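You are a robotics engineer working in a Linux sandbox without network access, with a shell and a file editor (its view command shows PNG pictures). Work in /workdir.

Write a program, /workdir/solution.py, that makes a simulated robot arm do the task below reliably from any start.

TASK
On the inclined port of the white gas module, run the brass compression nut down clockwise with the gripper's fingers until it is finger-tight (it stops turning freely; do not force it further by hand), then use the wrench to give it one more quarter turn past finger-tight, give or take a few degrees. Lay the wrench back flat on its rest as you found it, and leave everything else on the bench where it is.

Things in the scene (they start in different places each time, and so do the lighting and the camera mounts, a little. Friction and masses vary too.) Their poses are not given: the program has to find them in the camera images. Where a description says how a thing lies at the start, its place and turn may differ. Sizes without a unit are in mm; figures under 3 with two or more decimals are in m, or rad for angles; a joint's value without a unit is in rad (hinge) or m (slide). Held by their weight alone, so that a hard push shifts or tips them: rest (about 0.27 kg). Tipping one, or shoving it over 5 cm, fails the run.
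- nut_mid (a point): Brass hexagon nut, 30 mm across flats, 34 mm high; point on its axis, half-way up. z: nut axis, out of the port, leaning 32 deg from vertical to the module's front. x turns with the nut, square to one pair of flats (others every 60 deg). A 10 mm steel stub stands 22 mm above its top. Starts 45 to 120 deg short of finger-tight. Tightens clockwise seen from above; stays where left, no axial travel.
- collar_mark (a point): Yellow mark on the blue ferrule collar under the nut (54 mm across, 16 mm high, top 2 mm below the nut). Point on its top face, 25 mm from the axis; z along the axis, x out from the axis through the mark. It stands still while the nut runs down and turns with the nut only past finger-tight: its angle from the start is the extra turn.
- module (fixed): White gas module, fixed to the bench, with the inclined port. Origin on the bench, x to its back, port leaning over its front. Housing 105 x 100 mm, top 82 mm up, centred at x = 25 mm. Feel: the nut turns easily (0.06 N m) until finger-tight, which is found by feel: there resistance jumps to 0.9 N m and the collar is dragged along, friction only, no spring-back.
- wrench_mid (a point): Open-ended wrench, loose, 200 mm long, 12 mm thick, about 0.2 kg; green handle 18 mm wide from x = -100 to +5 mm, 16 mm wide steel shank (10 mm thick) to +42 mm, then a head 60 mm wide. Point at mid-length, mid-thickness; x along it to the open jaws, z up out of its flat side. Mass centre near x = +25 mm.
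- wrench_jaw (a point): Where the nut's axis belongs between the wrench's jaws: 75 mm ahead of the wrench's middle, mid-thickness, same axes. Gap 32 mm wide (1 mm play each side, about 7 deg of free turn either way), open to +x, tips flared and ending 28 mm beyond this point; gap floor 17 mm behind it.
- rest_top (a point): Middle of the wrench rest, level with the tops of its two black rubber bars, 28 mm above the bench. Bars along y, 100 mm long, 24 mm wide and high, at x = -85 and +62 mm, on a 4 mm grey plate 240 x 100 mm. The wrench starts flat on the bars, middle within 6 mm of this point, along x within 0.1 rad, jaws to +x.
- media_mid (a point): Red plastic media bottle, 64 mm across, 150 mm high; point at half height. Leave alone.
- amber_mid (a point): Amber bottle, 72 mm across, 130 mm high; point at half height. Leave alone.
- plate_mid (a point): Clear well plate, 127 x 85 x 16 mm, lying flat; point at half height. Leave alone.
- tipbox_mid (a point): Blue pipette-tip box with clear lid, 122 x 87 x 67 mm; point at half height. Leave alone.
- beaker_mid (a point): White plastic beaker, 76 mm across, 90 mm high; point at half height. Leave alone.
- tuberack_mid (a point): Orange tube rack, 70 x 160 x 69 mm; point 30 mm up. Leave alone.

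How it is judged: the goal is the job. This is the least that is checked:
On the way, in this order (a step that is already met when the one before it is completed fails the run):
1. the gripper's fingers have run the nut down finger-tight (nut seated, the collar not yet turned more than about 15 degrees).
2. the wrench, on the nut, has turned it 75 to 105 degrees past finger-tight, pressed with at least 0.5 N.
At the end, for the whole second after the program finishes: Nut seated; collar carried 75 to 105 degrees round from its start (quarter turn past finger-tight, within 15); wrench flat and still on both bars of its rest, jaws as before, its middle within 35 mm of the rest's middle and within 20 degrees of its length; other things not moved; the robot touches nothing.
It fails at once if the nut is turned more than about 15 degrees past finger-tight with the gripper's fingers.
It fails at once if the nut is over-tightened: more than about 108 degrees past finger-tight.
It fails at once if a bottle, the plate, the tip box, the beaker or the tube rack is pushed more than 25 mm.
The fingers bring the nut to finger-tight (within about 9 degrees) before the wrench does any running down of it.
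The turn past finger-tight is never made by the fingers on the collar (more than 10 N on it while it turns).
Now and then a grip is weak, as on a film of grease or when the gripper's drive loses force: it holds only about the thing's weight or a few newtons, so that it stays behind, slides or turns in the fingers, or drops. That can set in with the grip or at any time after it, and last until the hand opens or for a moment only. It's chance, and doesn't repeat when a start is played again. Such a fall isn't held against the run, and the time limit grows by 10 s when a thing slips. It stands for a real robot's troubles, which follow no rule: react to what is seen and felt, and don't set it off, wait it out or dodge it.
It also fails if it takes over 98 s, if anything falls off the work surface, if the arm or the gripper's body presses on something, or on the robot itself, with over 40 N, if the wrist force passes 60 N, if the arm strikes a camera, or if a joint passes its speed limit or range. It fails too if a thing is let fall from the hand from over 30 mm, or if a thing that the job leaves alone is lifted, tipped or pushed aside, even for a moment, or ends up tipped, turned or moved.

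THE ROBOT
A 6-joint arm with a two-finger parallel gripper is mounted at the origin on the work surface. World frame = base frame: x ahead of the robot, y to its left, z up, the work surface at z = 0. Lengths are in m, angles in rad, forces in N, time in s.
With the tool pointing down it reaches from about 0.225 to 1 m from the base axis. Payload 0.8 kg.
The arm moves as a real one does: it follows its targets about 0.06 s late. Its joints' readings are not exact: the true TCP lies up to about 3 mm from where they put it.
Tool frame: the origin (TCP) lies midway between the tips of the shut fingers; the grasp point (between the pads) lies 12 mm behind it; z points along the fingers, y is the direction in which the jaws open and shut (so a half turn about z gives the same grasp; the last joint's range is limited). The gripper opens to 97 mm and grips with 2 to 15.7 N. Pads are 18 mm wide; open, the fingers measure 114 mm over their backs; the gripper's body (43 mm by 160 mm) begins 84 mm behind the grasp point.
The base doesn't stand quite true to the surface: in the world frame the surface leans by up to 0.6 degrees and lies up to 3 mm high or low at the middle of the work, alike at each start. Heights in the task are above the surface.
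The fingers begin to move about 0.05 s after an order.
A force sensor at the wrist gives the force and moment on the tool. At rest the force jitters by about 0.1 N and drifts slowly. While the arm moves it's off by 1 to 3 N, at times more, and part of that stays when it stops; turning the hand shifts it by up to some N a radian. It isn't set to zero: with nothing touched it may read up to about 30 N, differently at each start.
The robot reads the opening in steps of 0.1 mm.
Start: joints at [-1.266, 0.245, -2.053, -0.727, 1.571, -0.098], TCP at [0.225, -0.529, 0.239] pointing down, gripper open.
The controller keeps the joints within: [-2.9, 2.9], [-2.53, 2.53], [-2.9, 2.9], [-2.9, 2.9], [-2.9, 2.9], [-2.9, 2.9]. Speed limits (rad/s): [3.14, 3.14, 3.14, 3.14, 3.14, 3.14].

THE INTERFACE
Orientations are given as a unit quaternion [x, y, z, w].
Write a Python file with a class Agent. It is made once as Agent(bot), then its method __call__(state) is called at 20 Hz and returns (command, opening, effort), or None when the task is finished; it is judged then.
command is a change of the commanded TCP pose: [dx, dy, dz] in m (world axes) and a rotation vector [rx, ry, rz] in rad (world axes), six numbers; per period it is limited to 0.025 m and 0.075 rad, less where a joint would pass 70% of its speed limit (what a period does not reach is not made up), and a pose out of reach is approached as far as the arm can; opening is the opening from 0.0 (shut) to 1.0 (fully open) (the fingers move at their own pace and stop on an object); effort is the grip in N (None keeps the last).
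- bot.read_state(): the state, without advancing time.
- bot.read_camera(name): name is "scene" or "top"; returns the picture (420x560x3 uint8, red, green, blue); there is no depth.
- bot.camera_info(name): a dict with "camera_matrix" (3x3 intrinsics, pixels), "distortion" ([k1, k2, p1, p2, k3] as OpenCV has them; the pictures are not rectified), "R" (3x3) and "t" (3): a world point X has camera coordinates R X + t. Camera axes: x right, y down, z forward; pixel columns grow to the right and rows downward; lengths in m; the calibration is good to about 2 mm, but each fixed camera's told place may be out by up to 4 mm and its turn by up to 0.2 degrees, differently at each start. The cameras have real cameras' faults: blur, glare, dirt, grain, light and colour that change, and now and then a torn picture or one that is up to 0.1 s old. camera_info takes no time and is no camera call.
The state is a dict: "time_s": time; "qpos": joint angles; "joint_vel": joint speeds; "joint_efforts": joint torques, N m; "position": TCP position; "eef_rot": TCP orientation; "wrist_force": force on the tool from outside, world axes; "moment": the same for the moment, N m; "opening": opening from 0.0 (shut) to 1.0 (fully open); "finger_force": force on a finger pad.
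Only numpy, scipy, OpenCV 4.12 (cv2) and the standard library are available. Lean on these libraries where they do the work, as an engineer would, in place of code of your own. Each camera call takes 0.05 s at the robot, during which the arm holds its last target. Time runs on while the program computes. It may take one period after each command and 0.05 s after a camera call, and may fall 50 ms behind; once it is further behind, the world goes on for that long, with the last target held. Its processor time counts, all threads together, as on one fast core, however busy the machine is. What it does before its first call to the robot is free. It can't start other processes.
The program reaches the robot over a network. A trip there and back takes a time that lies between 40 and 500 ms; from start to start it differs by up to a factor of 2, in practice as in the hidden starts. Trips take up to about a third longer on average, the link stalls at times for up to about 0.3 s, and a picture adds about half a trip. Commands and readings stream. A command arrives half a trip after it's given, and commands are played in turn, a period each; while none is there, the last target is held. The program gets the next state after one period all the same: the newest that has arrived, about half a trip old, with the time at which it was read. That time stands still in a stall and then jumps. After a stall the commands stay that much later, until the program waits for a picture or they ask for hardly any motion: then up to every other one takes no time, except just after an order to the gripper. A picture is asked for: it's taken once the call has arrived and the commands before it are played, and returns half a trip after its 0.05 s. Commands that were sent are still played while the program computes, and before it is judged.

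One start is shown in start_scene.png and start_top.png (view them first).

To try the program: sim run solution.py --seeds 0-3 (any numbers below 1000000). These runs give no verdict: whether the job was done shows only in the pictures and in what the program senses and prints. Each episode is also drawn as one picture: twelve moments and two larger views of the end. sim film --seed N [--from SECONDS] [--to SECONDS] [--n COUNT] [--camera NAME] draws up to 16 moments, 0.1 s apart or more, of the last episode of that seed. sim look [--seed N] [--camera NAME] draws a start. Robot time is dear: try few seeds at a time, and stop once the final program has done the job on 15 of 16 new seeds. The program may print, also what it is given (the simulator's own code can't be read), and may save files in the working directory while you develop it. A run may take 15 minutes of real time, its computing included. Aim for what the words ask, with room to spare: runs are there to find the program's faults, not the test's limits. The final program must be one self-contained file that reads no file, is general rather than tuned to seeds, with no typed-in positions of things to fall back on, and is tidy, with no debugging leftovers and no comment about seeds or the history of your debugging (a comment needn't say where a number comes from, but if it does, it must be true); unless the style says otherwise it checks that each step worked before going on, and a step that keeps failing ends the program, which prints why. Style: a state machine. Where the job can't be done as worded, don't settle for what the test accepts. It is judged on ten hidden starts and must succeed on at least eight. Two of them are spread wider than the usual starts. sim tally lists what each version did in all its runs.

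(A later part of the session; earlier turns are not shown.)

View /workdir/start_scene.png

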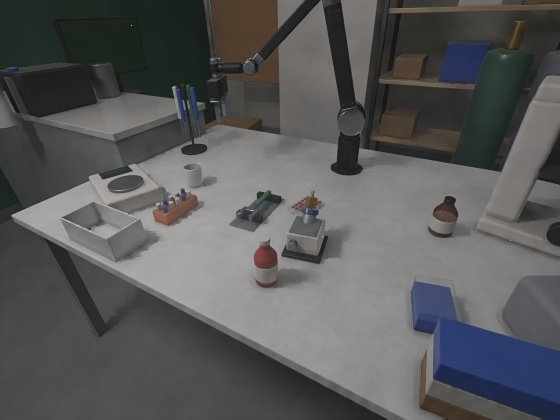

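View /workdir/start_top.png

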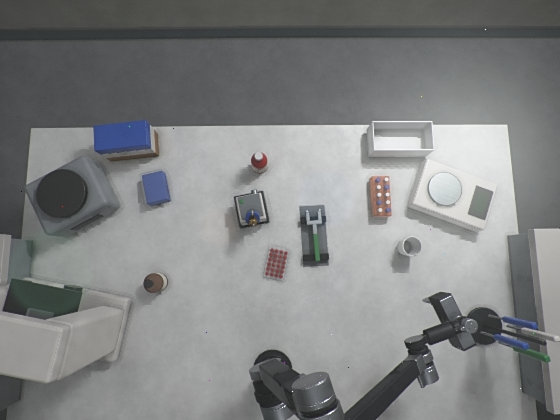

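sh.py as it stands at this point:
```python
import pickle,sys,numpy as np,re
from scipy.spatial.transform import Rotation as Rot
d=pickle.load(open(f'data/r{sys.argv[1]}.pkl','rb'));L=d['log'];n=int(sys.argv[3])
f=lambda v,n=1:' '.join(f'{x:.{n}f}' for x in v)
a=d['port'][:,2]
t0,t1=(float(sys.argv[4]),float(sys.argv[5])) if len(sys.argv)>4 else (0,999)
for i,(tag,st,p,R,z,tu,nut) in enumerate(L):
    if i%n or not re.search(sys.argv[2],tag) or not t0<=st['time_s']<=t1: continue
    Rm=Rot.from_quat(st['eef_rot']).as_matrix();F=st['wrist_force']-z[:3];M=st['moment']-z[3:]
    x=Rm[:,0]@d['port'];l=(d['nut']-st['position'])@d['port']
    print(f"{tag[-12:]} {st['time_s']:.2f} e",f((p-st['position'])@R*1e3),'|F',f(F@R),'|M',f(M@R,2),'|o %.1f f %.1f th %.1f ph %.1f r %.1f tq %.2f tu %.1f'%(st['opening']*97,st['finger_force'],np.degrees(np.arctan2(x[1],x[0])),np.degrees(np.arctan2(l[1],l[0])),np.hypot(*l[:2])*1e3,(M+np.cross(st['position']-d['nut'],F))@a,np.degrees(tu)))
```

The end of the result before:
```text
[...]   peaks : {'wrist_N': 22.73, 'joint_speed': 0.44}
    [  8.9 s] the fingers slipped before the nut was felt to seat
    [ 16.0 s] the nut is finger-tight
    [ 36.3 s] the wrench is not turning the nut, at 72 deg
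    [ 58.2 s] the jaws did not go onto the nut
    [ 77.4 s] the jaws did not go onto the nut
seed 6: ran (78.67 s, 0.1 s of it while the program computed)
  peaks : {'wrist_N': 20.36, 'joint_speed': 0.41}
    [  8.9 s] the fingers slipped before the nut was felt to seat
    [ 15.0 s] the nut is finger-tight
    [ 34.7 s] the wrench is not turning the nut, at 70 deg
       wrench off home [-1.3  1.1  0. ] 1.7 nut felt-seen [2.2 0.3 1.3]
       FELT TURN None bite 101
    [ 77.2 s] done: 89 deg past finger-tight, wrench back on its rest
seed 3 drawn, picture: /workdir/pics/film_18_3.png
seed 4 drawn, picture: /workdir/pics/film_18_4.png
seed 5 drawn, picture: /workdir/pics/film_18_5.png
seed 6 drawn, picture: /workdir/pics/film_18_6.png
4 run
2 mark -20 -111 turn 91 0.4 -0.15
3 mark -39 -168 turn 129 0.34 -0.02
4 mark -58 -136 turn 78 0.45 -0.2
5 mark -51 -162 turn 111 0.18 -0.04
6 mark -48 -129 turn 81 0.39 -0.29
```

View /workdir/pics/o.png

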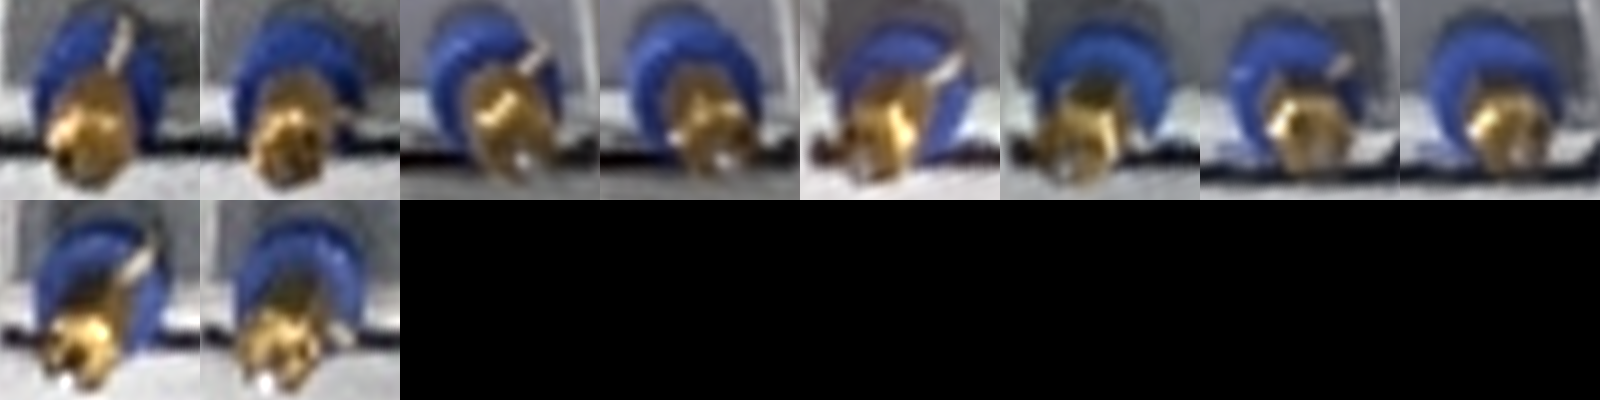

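```bash
cd /workdir; python3 sh.py 5 'twist_nut' 2 8.2 9;  python3 sh.py 5 'fit_wrench.probe|nudge|tighten|withdraw' 4 0 39.5;python3 sh.py 5 'fit_wrench' 3 56 59; echo; python3 sh.py 6 'twist_nut' 2 8.2 9; python3 sh.py 6 'tighten' 3 33 36; for s in 3 4 6; do echo; python3 sh.py $s 'inspect.twist' 2; done
```

```text
wn.twist_nut 8.27 e 1.4 -0.2 -0.7 |F -2.2 -1.3 0.3 |M 0.08 -0.34 0.10 |o 32.3 f 8.0 th -11.5 ph -3.1 r 1.4 tq -0.10 tu 0.0
wn.twist_nut 8.35 e 1.4 -0.3 -0.7 |F -1.7 -1.5 0.3 |M 0.09 -0.32 0.16 |o 32.1 f 8.0 th -12.3 ph -3.6 r 1.4 tq -0.16 tu 0.0
wn.twist_nut 8.44 e 1.4 -0.3 -0.7 |F -2.2 -1.3 0.6 |M 0.07 -0.33 0.16 |o 31.6 f 8.0 th -14.8 ph -6.4 r 1.4 tq -0.17 tu 0.0
wn.twist_nut 8.57 e 1.4 -0.3 -0.7 |F -3.2 -1.6 0.6 |M 0.05 -0.55 0.18 |o 30.8 f 7.8 th -17.8 ph -11.0 r 1.4 tq -0.19 tu 0.0
wn.twist_nut 8.65 e 1.4 -0.4 -0.7 |F -2.7 -1.6 1.0 |M 0.02 -0.45 0.23 |o 30.2 f 8.0 th -20.7 ph -13.4 r 1.4 tq -0.23 tu 0.0
wn.twist_nut 8.75 e 1.3 -0.4 -0.7 |F -1.9 -1.3 2.3 |M -0.00 -0.41 -0.00 |o 30.5 f 8.1 th -24.0 ph -15.6 r 1.3 tq -0.00 tu 0.0
wn.twist_nut 8.87 e 1.4 -0.3 -0.6 |F -3.9 -0.4 1.0 |M -0.13 -0.71 -0.02 |o 31.4 f 8.8 th -28.1 ph -21.0 r 1.4 tq 0.02 tu 0.0
wrench.probe 29.87 e 4.5 -0.7 0.3 |F -0.8 0.1 -0.5 |M -0.02 -0.16 0.01 |o 15.9 f 15.7 th 37.6 ph 38.2 r 63.2 tq -0.00 tu 0.0
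wrench.probe 30.05 e 2.4 0.2 -0.8 |F -0.2 0.6 -0.5 |M -0.08 -0.16 0.05 |o 15.9 f 15.7 th 37.6 ph 37.4 r 59.2 tq -0.01 tu 0.0
wrench.probe 30.26 e 3.6 0.4 -1.6 |F -0.6 1.2 -0.8 |M -0.22 -0.22 0.09 |o 15.9 f 15.7 th 37.5 ph 37.2 r 58.4 tq -0.02 tu 0.0
wrench.probe 30.47 e 2.8 0.2 -0.6 |F 0.0 0.0 -0.3 |M -0.04 -0.14 0.03 |o 15.9 f 15.7 th 37.6 ph 37.4 r 55.5 tq -0.03 tu 0.0
wrench.probe 30.66 e 2.0 -0.1 0.1 |F -1.4 -0.2 -0.4 |M 0.05 -0.40 -0.00 |o 15.9 f 15.7 th 37.6 ph 37.7 r 53.3 tq -0.01 tu 0.0
wrench.probe 30.87 e 3.9 -0.1 0.2 |F -4.2 -1.1 -0.9 |M 0.14 -0.86 -0.02 |o 15.9 f 15.7 th 37.5 ph 37.7 r 53.1 tq -0.04 tu 0.0
.nudge.glide 31.06 e -1.0 -0.1 0.2 |F -8.4 -1.6 -2.0 |M 0.24 -1.50 -0.04 |o 15.9 f 15.7 th 37.4 ph 37.7 r 52.9 tq -0.05 tu 0.0
wrench.nudge 31.26 e -1.6 -0.3 0.3 |F -8.2 -2.5 -1.6 |M 0.47 -1.48 -0.10 |o 15.9 f 15.7 th 37.5 ph 37.9 r 52.9 tq -0.03 tu 0.0
wrench.nudge 31.47 e -2.1 -0.5 0.5 |F -8.8 -2.9 -0.5 |M 0.52 -1.59 -0.10 |o 15.9 f 15.7 th 37.6 ph 38.0 r 52.8 tq -0.06 tu 0.0
wrench.nudge 31.64 e -3.1 -0.8 0.8 |F -9.0 -3.0 -0.5 |M 0.57 -1.69 -0.12 |o 15.9 f 15.7 th 37.6 ph 38.1 r 52.8 tq -0.04 tu 0.0
wrench.nudge 31.87 e -4.2 -1.5 1.4 |F -9.1 -3.4 1.4 |M 0.59 -1.73 -0.12 |o 15.9 f 15.7 th 37.7 ph 38.4 r 52.8 tq -0.07 tu 0.0
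wrench.nudge 32.05 e -5.4 -2.8 2.4 |F -8.1 -2.9 1.7 |M 0.56 -1.61 -0.12 |o 15.9 f 15.7 th 37.8 ph 39.1 r 52.6 tq -0.05 tu 0.0
wrench.nudge 32.27 e -6.8 -4.7 3.8 |F -7.5 -3.3 1.6 |M 0.62 -1.53 -0.12 |o 15.9 f 15.7 th 37.9 ph 39.9 r 52.4 tq -0.07 tu 0.0
tighten 32.47 e -2.5 -6.7 1.3 |F -4.0 0.2 0.8 |M -0.11 -0.86 -0.00 |o 15.9 f 15.7 th 37.9 ph 39.5 r 52.6 tq -0.01 tu 0.0
tighten 32.66 e -2.4 -8.6 0.9 |F -3.6 -4.0 -1.1 |M 0.71 -0.66 -0.28 |o 15.9 f 15.9 th 33.5 ph 35.9 r 53.1 tq 0.04 tu 0.0
tighten 32.86 e -3.1 -8.9 2.2 |F -4.6 -3.3 1.6 |M 0.58 -0.94 -0.29 |o 15.9 f 15.9 th 28.5 ph 30.6 r 52.6 tq 0.08 tu 0.0
tighten 33.06 e -4.2 -11.2 3.5 |F -4.0 1.4 1.4 |M -0.29 -0.86 -0.31 |o 16.3 f 16.2 th 23.6 ph 27.3 r 52.0 tq 0.34 tu 0.0
tighten 33.23 e -5.6 -14.9 4.2 |F -2.6 5.1 1.2 |M -1.08 -0.63 -0.27 |o 16.8 f 16.4 th 19.2 ph 25.0 r 51.5 tq 0.49 tu 7.6
tighten 33.47 e -7.2 -18.1 5.1 |F -1.8 11.9 0.7 |M -2.16 -0.40 -0.25 |o 17.6 f 16.6 th 13.3 ph 21.6 r 50.7 tq 0.81 tu 11.5
tighten 33.67 e -7.7 -18.4 5.2 |F -1.2 14.4 0.6 |M -2.55 -0.34 -0.10 |o 17.5 f 15.8 th 8.1 ph 15.6 r 50.6 tq 0.80 tu 17.0
tighten 33.87 e -8.1 -17.6 5.3 |F -1.3 15.6 -1.2 |M -2.83 -0.30 0.04 |o 17.2 f 15.2 th 3.0 ph 9.6 r 50.6 tq 0.72 tu 31.2
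tighten 33.94 e -8.4 -18.0 5.3 |F -0.8 15.9 -1.9 |M -2.84 -0.27 0.05 |o 17.2 f 15.2 th 1.1 ph 7.7 r 50.6 tq 0.73 tu 33.1
tighten 34.27 e -8.7 -16.8 5.2 |F -1.2 15.5 -2.2 |M -2.93 -0.26 0.13 |o 17.1 f 14.9 th -4.8 ph 1.2 r 50.6 tq 0.63 tu 38.6
tighten 34.46 e -9.3 -17.6 5.2 |F -0.8 16.4 -2.6 |M -2.99 -0.19 0.13 |o 17.1 f 15.0 th -8.6 ph -2.9 r 50.7 tq 0.67 tu 42.4
tighten 34.67 e -9.5 -16.5 4.9 |F -0.7 16.0 -3.4 |M -2.97 -0.12 0.17 |o 16.8 f 15.1 th -13.8 ph -9.2 r 50.9 tq 0.62 tu 46.8
tighten 34.85 e -9.6 -16.0 4.4 |F 0.8 15.6 -4.0 |M -2.91 0.05 0.20 |o 16.6 f 15.3 th -18.4 ph -14.8 r 51.1 tq 0.59 tu 50.6
tighten 35.07 e -9.4 -14.7 3.7 |F 4.7 14.6 -3.6 |M -2.71 0.89 0.18 |o 16.3 f 15.5 th -23.8 ph -21.3 r 51.5 tq 0.60 tu 55.2
tighten 35.25 e -8.9 -14.8 3.2 |F 12.2 12.2 -3.1 |M -2.34 2.18 0.15 |o 16.2 f 15.7 th -28.4 ph -26.3 r 52.0 tq 0.57 tu 59.3
tighten 35.45 e -8.7 -14.6 2.3 |F 12.4 11.0 -5.2 |M -2.20 2.27 0.15 |o 16.2 f 15.7 th -33.4 ph -31.5 r 52.1 tq 0.51 tu 62.0
tighten 35.65 e -8.4 -14.4 1.6 |F 11.5 12.2 -5.1 |M -2.22 2.20 0.15 |o 16.1 f 15.8 th -38.4 ph -36.8 r 52.2 tq 0.56 tu 68.9
tighten 35.83 e -8.2 -14.8 1.2 |F 11.7 11.7 -5.1 |M -2.20 2.19 0.19 |o 16.1 f 15.8 th -43.1 ph -41.4 r 52.3 tq 0.51 tu 71.9
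tighten 36.07 e -7.8 -13.2 0.9 |F 10.4 11.2 -4.9 |M -2.22 2.12 0.21 |o 16.1 f 15.8 th -48.9 ph -47.3 r 52.3 tq 0.44 tu 71.9
.nudge.glide 36.27 e -7.4 -10.7 0.7 |F 10.1 12.2 -5.0 |M -2.37 1.98 0.22 |o 16.2 f 15.7 th -53.5 ph -51.8 r 52.3 tq 0.46 tu 71.9
.nudge.glide 36.46 e -5.9 -5.0 0.4 |F 9.2 13.1 -4.6 |M -2.53 1.77 0.26 |o 16.1 f 15.7 th -56.2 ph -54.5 r 52.3 tq 0.41 tu 71.9
.nudge.glide 36.67 e -4.1 1.1 -0.3 |F 4.8 15.1 -4.5 |M -2.97 0.93 0.46 |o 15.9 f 15.7 th -54.6 ph -54.5 r 52.5 tq 0.30 tu 71.9
.nudge.glide 36.86 e -3.0 7.2 -0.6 |F -0.0 11.8 -2.4 |M -2.26 -0.01 0.73 |o 16.3 f 16.0 th -50.3 ph -53.4 r 52.8 tq -0.12 tu 71.9
.nudge.glide 37.07 e -2.7 10.1 0.4 |F -3.4 5.4 0.9 |M -1.15 -0.69 0.82 |o 16.8 f 16.7 th -44.4 ph -50.0 r 52.9 tq -0.50 tu 71.9
.nudge.glide 37.19 e -2.5 9.3 1.0 |F -4.1 4.9 2.4 |M -0.93 -0.95 0.76 |o 16.8 f 16.4 th -41.1 ph -46.4 r 52.8 tq -0.46 tu 71.9
ighten.nudge 37.44 e -2.0 5.0 1.3 |F -4.0 3.1 3.0 |M -0.56 -0.93 0.60 |o 16.6 f 15.8 th -37.4 ph -41.7 r 52.7 tq -0.42 tu 71.9
ighten.nudge 37.65 e -2.4 3.4 1.5 |F -3.1 0.8 2.5 |M -0.25 -0.66 0.48 |o 16.3 f 15.5 th -36.3 ph -39.0 r 52.6 tq -0.43 tu 71.9
ighten.nudge 37.86 e -3.5 3.1 2.0 |F -1.8 -0.6 1.8 |M -0.05 -0.45 0.40 |o 16.1 f 15.4 th -36.2 ph -37.6 r 52.6 tq -0.43 tu 71.9
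ighten.nudge 38.07 e -4.2 1.7 2.0 |F 1.4 -3.1 0.4 |M 0.33 0.13 0.28 |o 15.9 f 15.6 th -36.1 ph -36.0 r 52.9 tq -0.44 tu 71.9
ighten.nudge 38.27 e -4.8 1.0 1.9 |F 5.1 -3.8 -1.0 |M 0.47 0.86 0.21 |o 15.9 f 15.7 th -36.1 ph -35.6 r 53.1 tq -0.41 tu 71.9
ighten.nudge 38.46 e -5.5 0.5 1.9 |F 6.5 -3.5 -1.0 |M 0.42 1.09 0.21 |o 15.9 f 15.7 th -36.1 ph -35.5 r 53.2 tq -0.40 tu 71.9
thdraw.glide 38.65 e -5.0 -0.7 -0.4 |F 7.4 -3.7 -0.5 |M 0.46 1.22 0.21 |o 15.9 f 15.7 th -36.1 ph -35.5 r 53.2 tq -0.41 tu 71.9
thdraw.glide 38.85 e -13.9 -1.1 -1.7 |F 13.4 -4.2 -2.1 |M 0.63 2.45 0.16 |o 15.9 f 15.7 th -36.2 ph -35.2 r 53.6 tq -0.40 tu 71.9
thdraw.glide 39.06 e -25.0 -1.0 -1.2 |F 20.4 -2.5 -0.8 |M 0.32 3.48 0.24 |o 15.9 f 15.7 th -36.2 ph -35.2 r 54.2 tq -0.37 tu 71.9
thdraw.glide 39.27 e -27.3 -1.2 0.2 |F 18.6 -1.4 -3.4 |M 0.09 2.77 0.15 |o 15.9 f 18.4 th -36.2 ph -35.2 r 62.6 tq -0.23 tu 71.9
thdraw.glide 39.47 e -10.7 -4.2 -2.8 |F 0.4 -3.4 -0.8 |M 0.52 0.12 0.03 |o 15.9 f 18.8 th -36.6 ph -33.5 r 86.6 tq -0.39 tu 71.9
h.move.glide 56.07 e 8.3 -2.3 66.2 |F 0.8 -0.1 -0.2 |M -0.35 -0.26 0.32 |o 15.9 f 15.7 th -34.4 ph -32.9 r 93.9 tq -0.28 tu 71.9
.move.settle 56.22 e 4.6 -2.5 38.5 |F -0.8 -0.2 -0.8 |M -0.33 -0.27 0.31 |o 15.9 f 15.7 th -34.4 ph -32.8 r 94.2 tq -0.29 tu 71.9
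.move.settle 56.32 e 2.4 -2.7 21.8 |F -0.6 0.2 0.2 |M -0.35 -0.27 0.31 |o 15.9 f 15.7 th -34.4 ph -32.7 r 94.4 tq -0.24 tu 71.9
.move.settle 56.52 e -0.3 -2.5 1.3 |F -0.4 0.6 0.5 |M -0.36 -0.25 0.31 |o 15.9 f 15.7 th -34.5 ph -32.8 r 94.7 tq -0.19 tu 71.9
_wrench.tare 56.66 e -0.4 -1.4 -0.0 |F -0.2 0.5 -0.3 |M -0.37 -0.24 0.31 |o 15.9 f 15.7 th -34.4 ph -33.5 r 94.7 tq -0.21 tu 71.9
fit_wrench 56.82 e 1.2 -0.7 0.0 |F 0.2 0.1 0.2 |M 0.01 0.01 -0.00 |o 15.9 f 15.7 th -34.3 ph -33.8 r 95.0 tq 0.01 tu 71.9
fit_wrench 56.96 e 5.3 -0.5 0.5 |F -0.3 -0.0 0.7 |M 0.01 -0.03 -0.01 |o 15.9 f 15.7 th -34.3 ph -34.0 r 95.1 tq 0.00 tu 71.9
fit_wrench 57.12 e 3.4 0.8 3.3 |F -0.2 -0.6 -0.1 |M 0.02 -0.03 0.00 |o 15.9 f 15.7 th -34.2 ph -34.8 r 89.1 tq -0.06 tu 71.9
fit_wrench 57.24 e 4.4 0.6 2.9 |F -0.4 -0.3 0.0 |M 0.00 -0.05 0.01 |o 15.9 f 15.7 th -34.2 ph -34.7 r 86.2 tq -0.04 tu 71.9
fit_wrench 57.42 e 4.8 0.1 2.1 |F -0.5 -0.2 0.3 |M -0.00 -0.06 0.03 |o 15.9 f 15.7 th -34.3 ph -34.4 r 82.9 tq -0.05 tu 71.9
fit_wrench 57.56 e 5.2 0.0 1.9 |F -0.2 -0.7 0.0 |M 0.01 -0.09 0.03 |o 15.9 f 15.7 th -34.3 ph -34.3 r 79.4 tq -0.09 tu 71.9
fit_wrench 57.71 e 5.6 -0.1 1.8 |F -2.1 0.1 -0.4 |M -0.06 -0.42 0.10 |o 15.9 f 15.7 th -34.3 ph -34.2 r 75.9 tq -0.09 tu 71.9
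fit_wrench 57.86 e 5.7 -0.5 1.8 |F -0.8 1.2 0.4 |M -0.23 -0.23 0.13 |o 15.9 f 15.7 th -34.3 ph -33.9 r 72.0 tq -0.05 tu 71.9
fit_wrench 58.00 e 5.5 -0.5 1.5 |F -0.8 0.8 0.3 |M -0.21 -0.25 0.14 |o 15.9 f 15.7 th -34.3 ph -33.9 r 67.9 tq -0.09 tu 71.9
wrench.probe 58.16 e 5.5 -0.4 0.2 |F -3.4 0.5 -1.1 |M -0.22 -0.65 0.14 |o 15.9 f 15.7 th -34.3 ph -33.9 r 64.9 tq -0.11 tu 71.9

wn.twist_nut 8.28 e 0.7 -0.1 0.1 |F 1.1 -1.3 2.9 |M 0.15 0.09 0.13 |o 31.4 f 8.0 th 57.4 ph 73.4 r 0.5 tq -0.13 tu 0.0
wn.twist_nut 8.37 e 0.7 -0.1 0.1 |F 0.3 -1.3 2.4 |M 0.22 0.06 0.16 |o 31.4 f 8.0 th 54.1 ph 71.5 r 0.5 tq -0.16 tu 0.0
wn.twist_nut 8.47 e 0.7 -0.2 0.1 |F 0.6 -2.1 2.3 |M 0.28 -0.01 0.17 |o 31.4 f 8.0 th 50.4 ph 68.7 r 0.5 tq -0.17 tu 0.0
wn.twist_nut 8.57 e 0.8 -0.2 0.1 |F -2.4 -2.3 0.5 |M 0.31 -0.61 0.16 |o 31.1 f 8.0 th 47.2 ph 61.8 r 0.6 tq -0.17 tu 0.0
wn.twist_nut 8.67 e 0.9 -0.3 0.1 |F -3.7 -2.1 0.1 |M 0.31 -0.70 0.23 |o 30.3 f 8.0 th 43.6 ph 56.3 r 0.7 tq -0.23 tu 0.0
wn.twist_nut 8.77 e 0.8 -0.3 0.1 |F -2.8 -2.2 -0.1 |M 0.31 -0.65 0.00 |o 30.3 f 8.1 th 40.3 ph 56.1 r 0.6 tq -0.01 tu 0.0
wn.twist_nut 8.88 e 1.0 -0.3 0.0 |F -5.0 -2.1 -2.1 |M 0.33 -0.93 0.04 |o 31.2 f 8.0 th 36.5 ph 46.6 r 0.8 tq -0.04 tu 0.0
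tighten 33.06 e 0.6 -16.4 -0.1 |F -0.7 13.6 -1.6 |M -2.38 -0.17 0.03 |o 16.7 f 15.6 th 55.8 ph 60.4 r 53.4 tq 0.68 tu 40.6
tighten 33.22 e 0.6 -16.2 -0.2 |F -1.3 13.8 -2.0 |M -2.41 -0.25 0.06 |o 16.7 f 15.6 th 51.9 ph 56.4 r 53.3 tq 0.66 tu 44.6
tighten 33.38 e 0.5 -16.0 -0.3 |F -1.8 13.7 -1.8 |M -2.42 -0.30 0.08 |o 16.7 f 15.5 th 47.9 ph 52.4 r 53.2 tq 0.63 tu 48.5
tighten 33.52 e 0.4 -16.1 -0.4 |F -1.1 13.7 -1.6 |M -2.44 -0.32 0.10 |o 16.7 f 15.5 th 44.4 ph 48.8 r 53.2 tq 0.61 tu 52.0
tighten 33.67 e 0.4 -15.9 -0.5 |F -2.5 13.6 -2.0 |M -2.44 -0.43 0.14 |o 16.7 f 15.5 th 40.5 ph 44.9 r 53.1 tq 0.55 tu 54.5
tighten 33.83 e 0.3 -15.9 -0.5 |F -2.4 14.3 -1.5 |M -2.48 -0.54 0.15 |o 16.7 f 15.5 th 36.7 ph 41.1 r 53.1 tq 0.58 tu 59.7
tighten 33.97 e 0.2 -16.1 -0.2 |F -2.4 14.0 -0.7 |M -2.49 -0.56 0.16 |o 16.7 f 15.5 th 33.2 ph 37.6 r 53.1 tq 0.55 tu 63.3
tighten 34.12 e 0.3 -16.0 0.1 |F 0.9 13.4 0.4 |M -2.43 0.02 0.16 |o 16.7 f 15.5 th 29.5 ph 33.7 r 53.3 tq 0.55 tu 63.3
tighten 34.27 e 0.6 -15.9 0.6 |F 4.4 12.7 1.4 |M -2.30 0.60 0.16 |o 16.7 f 15.5 th 25.5 ph 29.8 r 53.5 tq 0.55 tu 69.7
tighten 34.42 e 0.5 -16.2 0.6 |F 3.9 12.5 0.8 |M -2.28 0.50 0.19 |o 16.7 f 15.6 th 22.0 ph 26.3 r 53.5 tq 0.50 tu 69.7
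tighten 34.58 e 0.5 -16.1 0.5 |F 3.4 12.1 0.5 |M -2.26 0.42 0.20 |o 16.7 f 15.6 th 18.1 ph 22.5 r 53.5 tq 0.47 tu 69.7
.nudge.glide 34.72 e 0.8 -14.5 0.3 |F 2.8 12.1 -0.4 |M -2.25 0.36 0.20 |o 16.7 f 15.6 th 14.6 ph 19.0 r 53.5 tq 0.46 tu 69.7
.nudge.glide 34.88 e 1.7 -8.5 -0.1 |F 1.5 11.5 -0.7 |M -2.22 0.20 0.22 |o 16.7 f 15.6 th 11.0 ph 15.3 r 53.5 tq 0.40 tu 69.7
.nudge.glide 35.02 e 2.1 -3.2 -0.2 |F 0.5 13.1 -1.0 |M -2.33 -0.04 0.28 |o 16.6 f 15.3 th 11.1 ph 14.8 r 53.5 tq 0.42 tu 69.7
.nudge.glide 35.17 e 2.0 2.2 -0.6 |F -6.2 9.9 -1.3 |M -1.86 -1.31 0.45 |o 15.9 f 15.5 th 14.3 ph 15.4 r 53.6 tq 0.11 tu 69.7
.nudge.glide 35.33 e 1.0 5.7 -0.4 |F -5.2 2.5 -0.7 |M -0.64 -1.12 0.74 |o 15.9 f 15.9 th 18.4 ph 17.5 r 53.5 tq -0.57 tu 69.7
.nudge.glide 35.47 e 0.5 5.5 -0.4 |F -4.4 1.7 -0.4 |M -0.40 -0.89 0.60 |o 15.9 f 15.8 th 22.7 ph 22.2 r 53.5 tq -0.49 tu 69.7
.nudge.glide 35.62 e 0.4 3.0 -0.4 |F -2.4 -0.2 0.4 |M -0.07 -0.56 0.45 |o 15.9 f 15.7 th 26.7 ph 26.6 r 53.6 tq -0.46 tu 69.7
ighten.nudge 35.76 e 0.5 0.5 -0.4 |F -1.0 -1.6 0.5 |M 0.15 -0.34 0.37 |o 15.9 f 15.7 th 29.2 ph 29.3 r 53.7 tq -0.46 tu 69.7

ct.twist_nut 48.71 e -0.3 -0.0 -0.1 |F 0.1 -0.8 -1.6 |M 0.13 0.01 -0.07 |o 32.1 f 8.0 th -41.4 ph 133.2 r 0.3 tq 0.07 tu 88.7
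ct.twist_nut 48.81 e -0.3 -0.0 -0.1 |F 0.1 -0.8 -1.6 |M 0.13 -0.00 -0.07 |o 32.1 f 8.0 th -41.4 ph 132.8 r 0.3 tq 0.07 tu 88.7
ct.twist_nut 48.91 e -0.3 -0.0 -0.1 |F -0.1 -0.6 -1.3 |M 0.11 -0.04 -0.28 |o 32.3 f 8.0 th -42.1 ph 133.3 r 0.3 tq 0.28 tu 88.7
ct.twist_nut 49.01 e -0.3 -0.0 -0.1 |F -0.4 -0.1 -1.2 |M 0.10 -0.12 -0.30 |o 32.5 f 8.0 th -43.6 ph 132.4 r 0.3 tq 0.30 tu 88.7
ct.twist_nut 49.11 e -0.3 0.0 -0.1 |F -0.6 -0.3 -0.7 |M 0.11 -0.09 -0.30 |o 32.8 f 8.0 th -45.2 ph 132.2 r 0.3 tq 0.30 tu 88.7
ct.twist_nut 49.20 e -0.3 -0.0 -0.1 |F -0.2 -0.3 -0.9 |M 0.13 -0.15 -0.29 |o 33.0 f 8.0 th -46.6 ph 129.3 r 0.3 tq 0.29 tu 88.7
ct.twist_nut 49.32 e -0.3 -0.0 -0.1 |F -0.8 -0.6 -1.5 |M 0.15 -0.17 -0.27 |o 33.3 f 8.0 th -48.3 ph 127.1 r 0.3 tq 0.27 tu 88.7
ct.twist_nut 49.41 e -0.3 0.0 0.0 |F -0.6 -1.4 3.4 |M 0.14 -0.14 -0.26 |o 33.4 f 8.0 th -49.7 ph 129.3 r 0.3 tq 0.26 tu 88.7
ct.twist_nut 49.51 e -0.4 0.0 0.1 |F -1.1 -0.6 3.7 |M 0.10 -0.17 -0.25 |o 33.6 f 8.0 th -51.2 ph 129.4 r 0.4 tq 0.25 tu 88.7
ct.twist_nut 49.60 e -0.5 0.0 0.2 |F -0.8 0.0 4.6 |M 0.09 -0.13 -0.25 |o 33.7 f 8.0 th -52.6 ph 129.5 r 0.5 tq 0.25 tu 88.7
ct.twist_nut 49.71 e -0.5 0.1 0.3 |F -0.4 -0.0 4.8 |M 0.04 -0.08 -0.24 |o 33.8 f 8.0 th -54.2 ph 130.0 r 0.5 tq 0.24 tu 88.7
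ct.twist_nut 49.81 e -0.6 0.1 0.4 |F 0.1 0.8 5.0 |M -0.02 -0.06 -0.24 |o 34.0 f 8.0 th -55.7 ph 130.0 r 0.6 tq 0.24 tu 88.7
ct.twist_nut 49.91 e -0.7 0.1 0.5 |F 0.4 0.9 4.6 |M -0.09 -0.02 -0.23 |o 34.0 f 8.0 th -57.2 ph 129.6 r 0.7 tq 0.22 tu 88.7
ct.twist_nut 50.01 e -0.8 0.1 0.6 |F 0.3 1.1 4.5 |M -0.13 0.06 -0.23 |o 34.1 f 8.0 th -58.7 ph 129.0 r 0.8 tq 0.23 tu 88.7
ct.twist_nut 50.11 e -0.9 0.2 0.7 |F 0.8 2.1 3.9 |M -0.21 0.14 -0.23 |o 34.1 f 8.0 th -60.2 ph 128.8 r 0.9 tq 0.22 tu 88.7
ct.twist_nut 50.21 e -0.9 0.1 0.7 |F 1.1 1.7 3.6 |M -0.24 0.21 -0.21 |o 34.1 f 8.0 th -61.3 ph 128.2 r 0.9 tq 0.21 tu 88.7
ct.twist_nut 50.31 e -0.9 0.1 0.7 |F 1.0 1.6 3.5 |M -0.24 0.17 -0.22 |o 34.1 f 8.0 th -61.4 ph 128.0 r 0.9 tq 0.22 tu 88.7

ct.twist_nut 47.08 e 0.3 -0.1 -0.2 |F -0.1 -0.9 -0.6 |M 0.12 -0.06 -0.08 |o 32.7 f 8.0 th 64.2 ph 84.2 r 0.3 tq 0.08 tu 88.5
ct.twist_nut 47.17 e 0.3 -0.1 -0.2 |F -0.4 -0.7 -0.5 |M 0.10 -0.07 -0.08 |o 32.7 f 8.0 th 64.2 ph 84.1 r 0.3 tq 0.08 tu 88.5
ct.twist_nut 47.26 e 0.3 -0.1 -0.2 |F -0.4 -0.7 -0.4 |M 0.09 -0.05 -0.28 |o 32.7 f 8.0 th 63.5 ph 83.0 r 0.3 tq 0.28 tu 88.5
ct.twist_nut 47.27 e 0.3 -0.1 -0.2 |F -0.5 -0.6 -0.4 |M 0.09 -0.08 -0.28 |o 32.7 f 8.0 th 63.4 ph 82.7 r 0.3 tq 0.27 tu 88.5
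ct.twist_nut 47.47 e 0.3 -0.1 -0.3 |F -1.0 -0.2 -1.1 |M 0.08 -0.15 -0.29 |o 33.0 f 8.0 th 61.3 ph 80.4 r 0.4 tq 0.29 tu 88.5
ct.twist_nut 47.56 e 0.3 -0.1 -0.3 |F -0.7 -0.9 -0.7 |M 0.10 -0.11 -0.28 |o 33.2 f 8.0 th 60.2 ph 80.2 r 0.4 tq 0.28 tu 88.5
ct.twist_nut 47.67 e 0.3 -0.2 -0.1 |F -1.6 -1.1 3.1 |M 0.25 -0.28 -0.27 |o 33.4 f 8.0 th 58.5 ph 85.9 r 0.4 tq 0.27 tu 88.5
ct.twist_nut 47.77 e 0.3 -0.2 -0.1 |F -1.8 -1.2 3.2 |M 0.28 -0.31 -0.27 |o 33.6 f 8.0 th 57.1 ph 89.8 r 0.3 tq 0.27 tu 88.5
ct.twist_nut 47.88 e 0.2 -0.2 0.0 |F -1.7 -2.1 3.7 |M 0.38 -0.41 -0.25 |o 33.7 f 8.0 th 55.5 ph 96.0 r 0.3 tq 0.25 tu 88.5
ct.twist_nut 47.97 e 0.2 -0.2 0.1 |F -2.1 -2.0 3.8 |M 0.42 -0.40 -0.26 |o 33.8 f 8.0 th 54.1 ph 101.2 r 0.3 tq 0.25 tu 88.5
ct.twist_nut 48.08 e 0.1 -0.3 0.2 |F -2.1 -2.7 3.7 |M 0.50 -0.46 -0.24 |o 34.0 f 8.0 th 52.4 ph 109.9 r 0.3 tq 0.24 tu 88.5
ct.twist_nut 48.15 e 0.1 -0.3 0.2 |F -3.2 -3.5 3.7 |M 0.52 -0.54 -0.23 |o 34.0 f 8.0 th 51.3 ph 117.6 r 0.3 tq 0.23 tu 88.5
ct.twist_nut 48.27 e 0.0 -0.3 0.3 |F -3.0 -3.2 3.4 |M 0.56 -0.55 -0.23 |o 34.1 f 8.0 th 49.5 ph 127.0 r 0.3 tq 0.23 tu 88.5
ct.twist_nut 48.37 e -0.0 -0.3 0.4 |F -2.6 -3.3 3.3 |M 0.61 -0.54 -0.23 |o 34.1 f 8.0 th 48.0 ph 137.3 r 0.3 tq 0.23 tu 88.5
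ct.twist_nut 48.47 e -0.0 -0.3 0.4 |F -2.6 -3.5 3.1 |M 0.67 -0.58 -0.23 |o 34.1 f 8.0 th 46.5 ph 141.0 r 0.3 tq 0.23 tu 88.5
ct.twist_nut 48.58 e -0.0 -0.3 0.4 |F -3.4 -4.2 1.7 |M 0.80 -0.66 -0.22 |o 34.1 f 8.0 th 44.9 ph 141.7 r 0.3 tq 0.22 tu 88.5
ct.twist_nut 48.60 e -0.0 -0.4 0.4 |F -3.7 -4.6 1.7 |M 0.80 -0.68 -0.22 |o 34.1 f 8.0 th 44.6 ph 138.7 r 0.4 tq 0.22 tu 88.5
ct.twist_nut 48.60 e -0.0 -0.4 0.4 |F -3.7 -4.6 1.7 |M 0.80 -0.68 -0.22 |o 34.1 f 8.0 th 44.6 ph 138.7 r 0.4 tq 0.22 tu 88.5
ct.twist_nut 48.88 e -0.0 -0.4 0.5 |F -3.3 -5.5 1.5 |M 0.99 -0.69 -0.21 |o 34.1 f 8.0 th 44.1 ph 136.8 r 0.4 tq 0.21 tu 88.5

ct.twist_nut 75.15 e 0.6 -0.1 -0.1 |F -0.0 -0.0 0.4 |M -0.08 0.03 -0.07 |o 32.4 f 8.0 th 72.4 ph 84.6 r 0.6 tq 0.07 tu 89.2
ct.twist_nut 75.25 e 0.6 -0.1 -0.1 |F -0.2 0.5 0.3 |M -0.07 0.03 -0.06 |o 32.4 f 8.0 th 72.4 ph 84.2 r 0.6 tq 0.06 tu 89.2
ct.twist_nut 75.35 e 0.6 -0.2 -0.1 |F -0.1 0.0 -0.1 |M -0.07 0.04 -0.18 |o 32.5 f 8.0 th 72.0 ph 84.1 r 0.6 tq 0.18 tu 89.2
ct.twist_nut 75.42 e 0.6 -0.2 -0.1 |F -0.0 0.1 0.2 |M -0.05 0.03 -0.26 |o 32.7 f 8.0 th 70.9 ph 83.5 r 0.6 tq 0.26 tu 89.2
ct.twist_nut 75.54 e 0.6 -0.2 -0.0 |F -1.8 -1.0 3.0 |M 0.20 -0.25 -0.23 |o 32.9 f 8.0 th 69.1 ph 87.9 r 0.6 tq 0.23 tu 89.2
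ct.twist_nut 75.65 e 0.5 -0.3 0.1 |F -2.3 -2.1 3.7 |M 0.28 -0.35 -0.21 |o 33.2 f 8.0 th 67.4 ph 90.3 r 0.6 tq 0.21 tu 89.2
ct.twist_nut 75.74 e 0.5 -0.3 0.1 |F -2.2 -2.6 4.0 |M 0.41 -0.43 -0.21 |o 33.3 f 8.0 th 66.0 ph 92.7 r 0.6 tq 0.21 tu 89.2
ct.twist_nut 75.85 e 0.4 -0.3 0.2 |F -2.8 -2.8 3.2 |M 0.54 -0.50 -0.20 |o 33.6 f 8.0 th 64.4 ph 96.6 r 0.6 tq 0.20 tu 89.2
ct.twist_nut 75.95 e 0.4 -0.3 0.3 |F -2.8 -3.5 3.0 |M 0.62 -0.54 -0.19 |o 33.7 f 8.0 th 62.9 ph 99.4 r 0.5 tq 0.18 tu 89.2
ct.twist_nut 76.05 e 0.4 -0.4 0.3 |F -3.4 -3.8 2.7 |M 0.69 -0.68 -0.19 |o 33.8 f 8.0 th 61.4 ph 100.4 r 0.5 tq 0.19 tu 89.2
ct.twist_nut 76.15 e 0.3 -0.4 0.4 |F -3.5 -4.1 2.0 |M 0.74 -0.64 -0.16 |o 34.0 f 8.0 th 59.9 ph 102.8 r 0.5 tq 0.16 tu 89.2
ct.twist_nut 76.25 e 0.3 -0.4 0.4 |F -3.9 -4.3 1.9 |M 0.78 -0.70 -0.14 |o 34.0 f 8.0 th 58.4 ph 103.9 r 0.5 tq 0.13 tu 89.2
ct.twist_nut 76.35 e 0.3 -0.4 0.4 |F -3.9 -4.5 1.3 |M 0.81 -0.76 -0.14 |o 34.1 f 8.0 th 56.9 ph 105.1 r 0.5 tq 0.14 tu 89.2
ct.twist_nut 76.45 e 0.3 -0.4 0.4 |F -4.3 -4.6 0.8 |M 0.84 -0.75 -0.10 |o 34.1 f 8.0 th 55.3 ph 105.2 r 0.5 tq 0.09 tu 89.2
ct.twist_nut 76.54 e 0.3 -0.4 0.4 |F -4.1 -4.4 0.8 |M 0.85 -0.72 -0.11 |o 34.1 f 8.0 th 54.0 ph 106.0 r 0.4 tq 0.11 tu 89.2
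ct.twist_nut 76.64 e 0.2 -0.4 0.4 |F -4.5 -5.1 1.1 |M 0.93 -0.76 -0.09 |o 34.1 f 8.0 th 52.6 ph 109.5 r 0.4 tq 0.08 tu 89.2
ct.twist_nut 76.75 e 0.2 -0.4 0.5 |F -3.8 -5.4 1.6 |M 0.95 -0.72 -0.07 |o 34.1 f 8.0 th 52.3 ph 112.3 r 0.4 tq 0.07 tu 89.2
```

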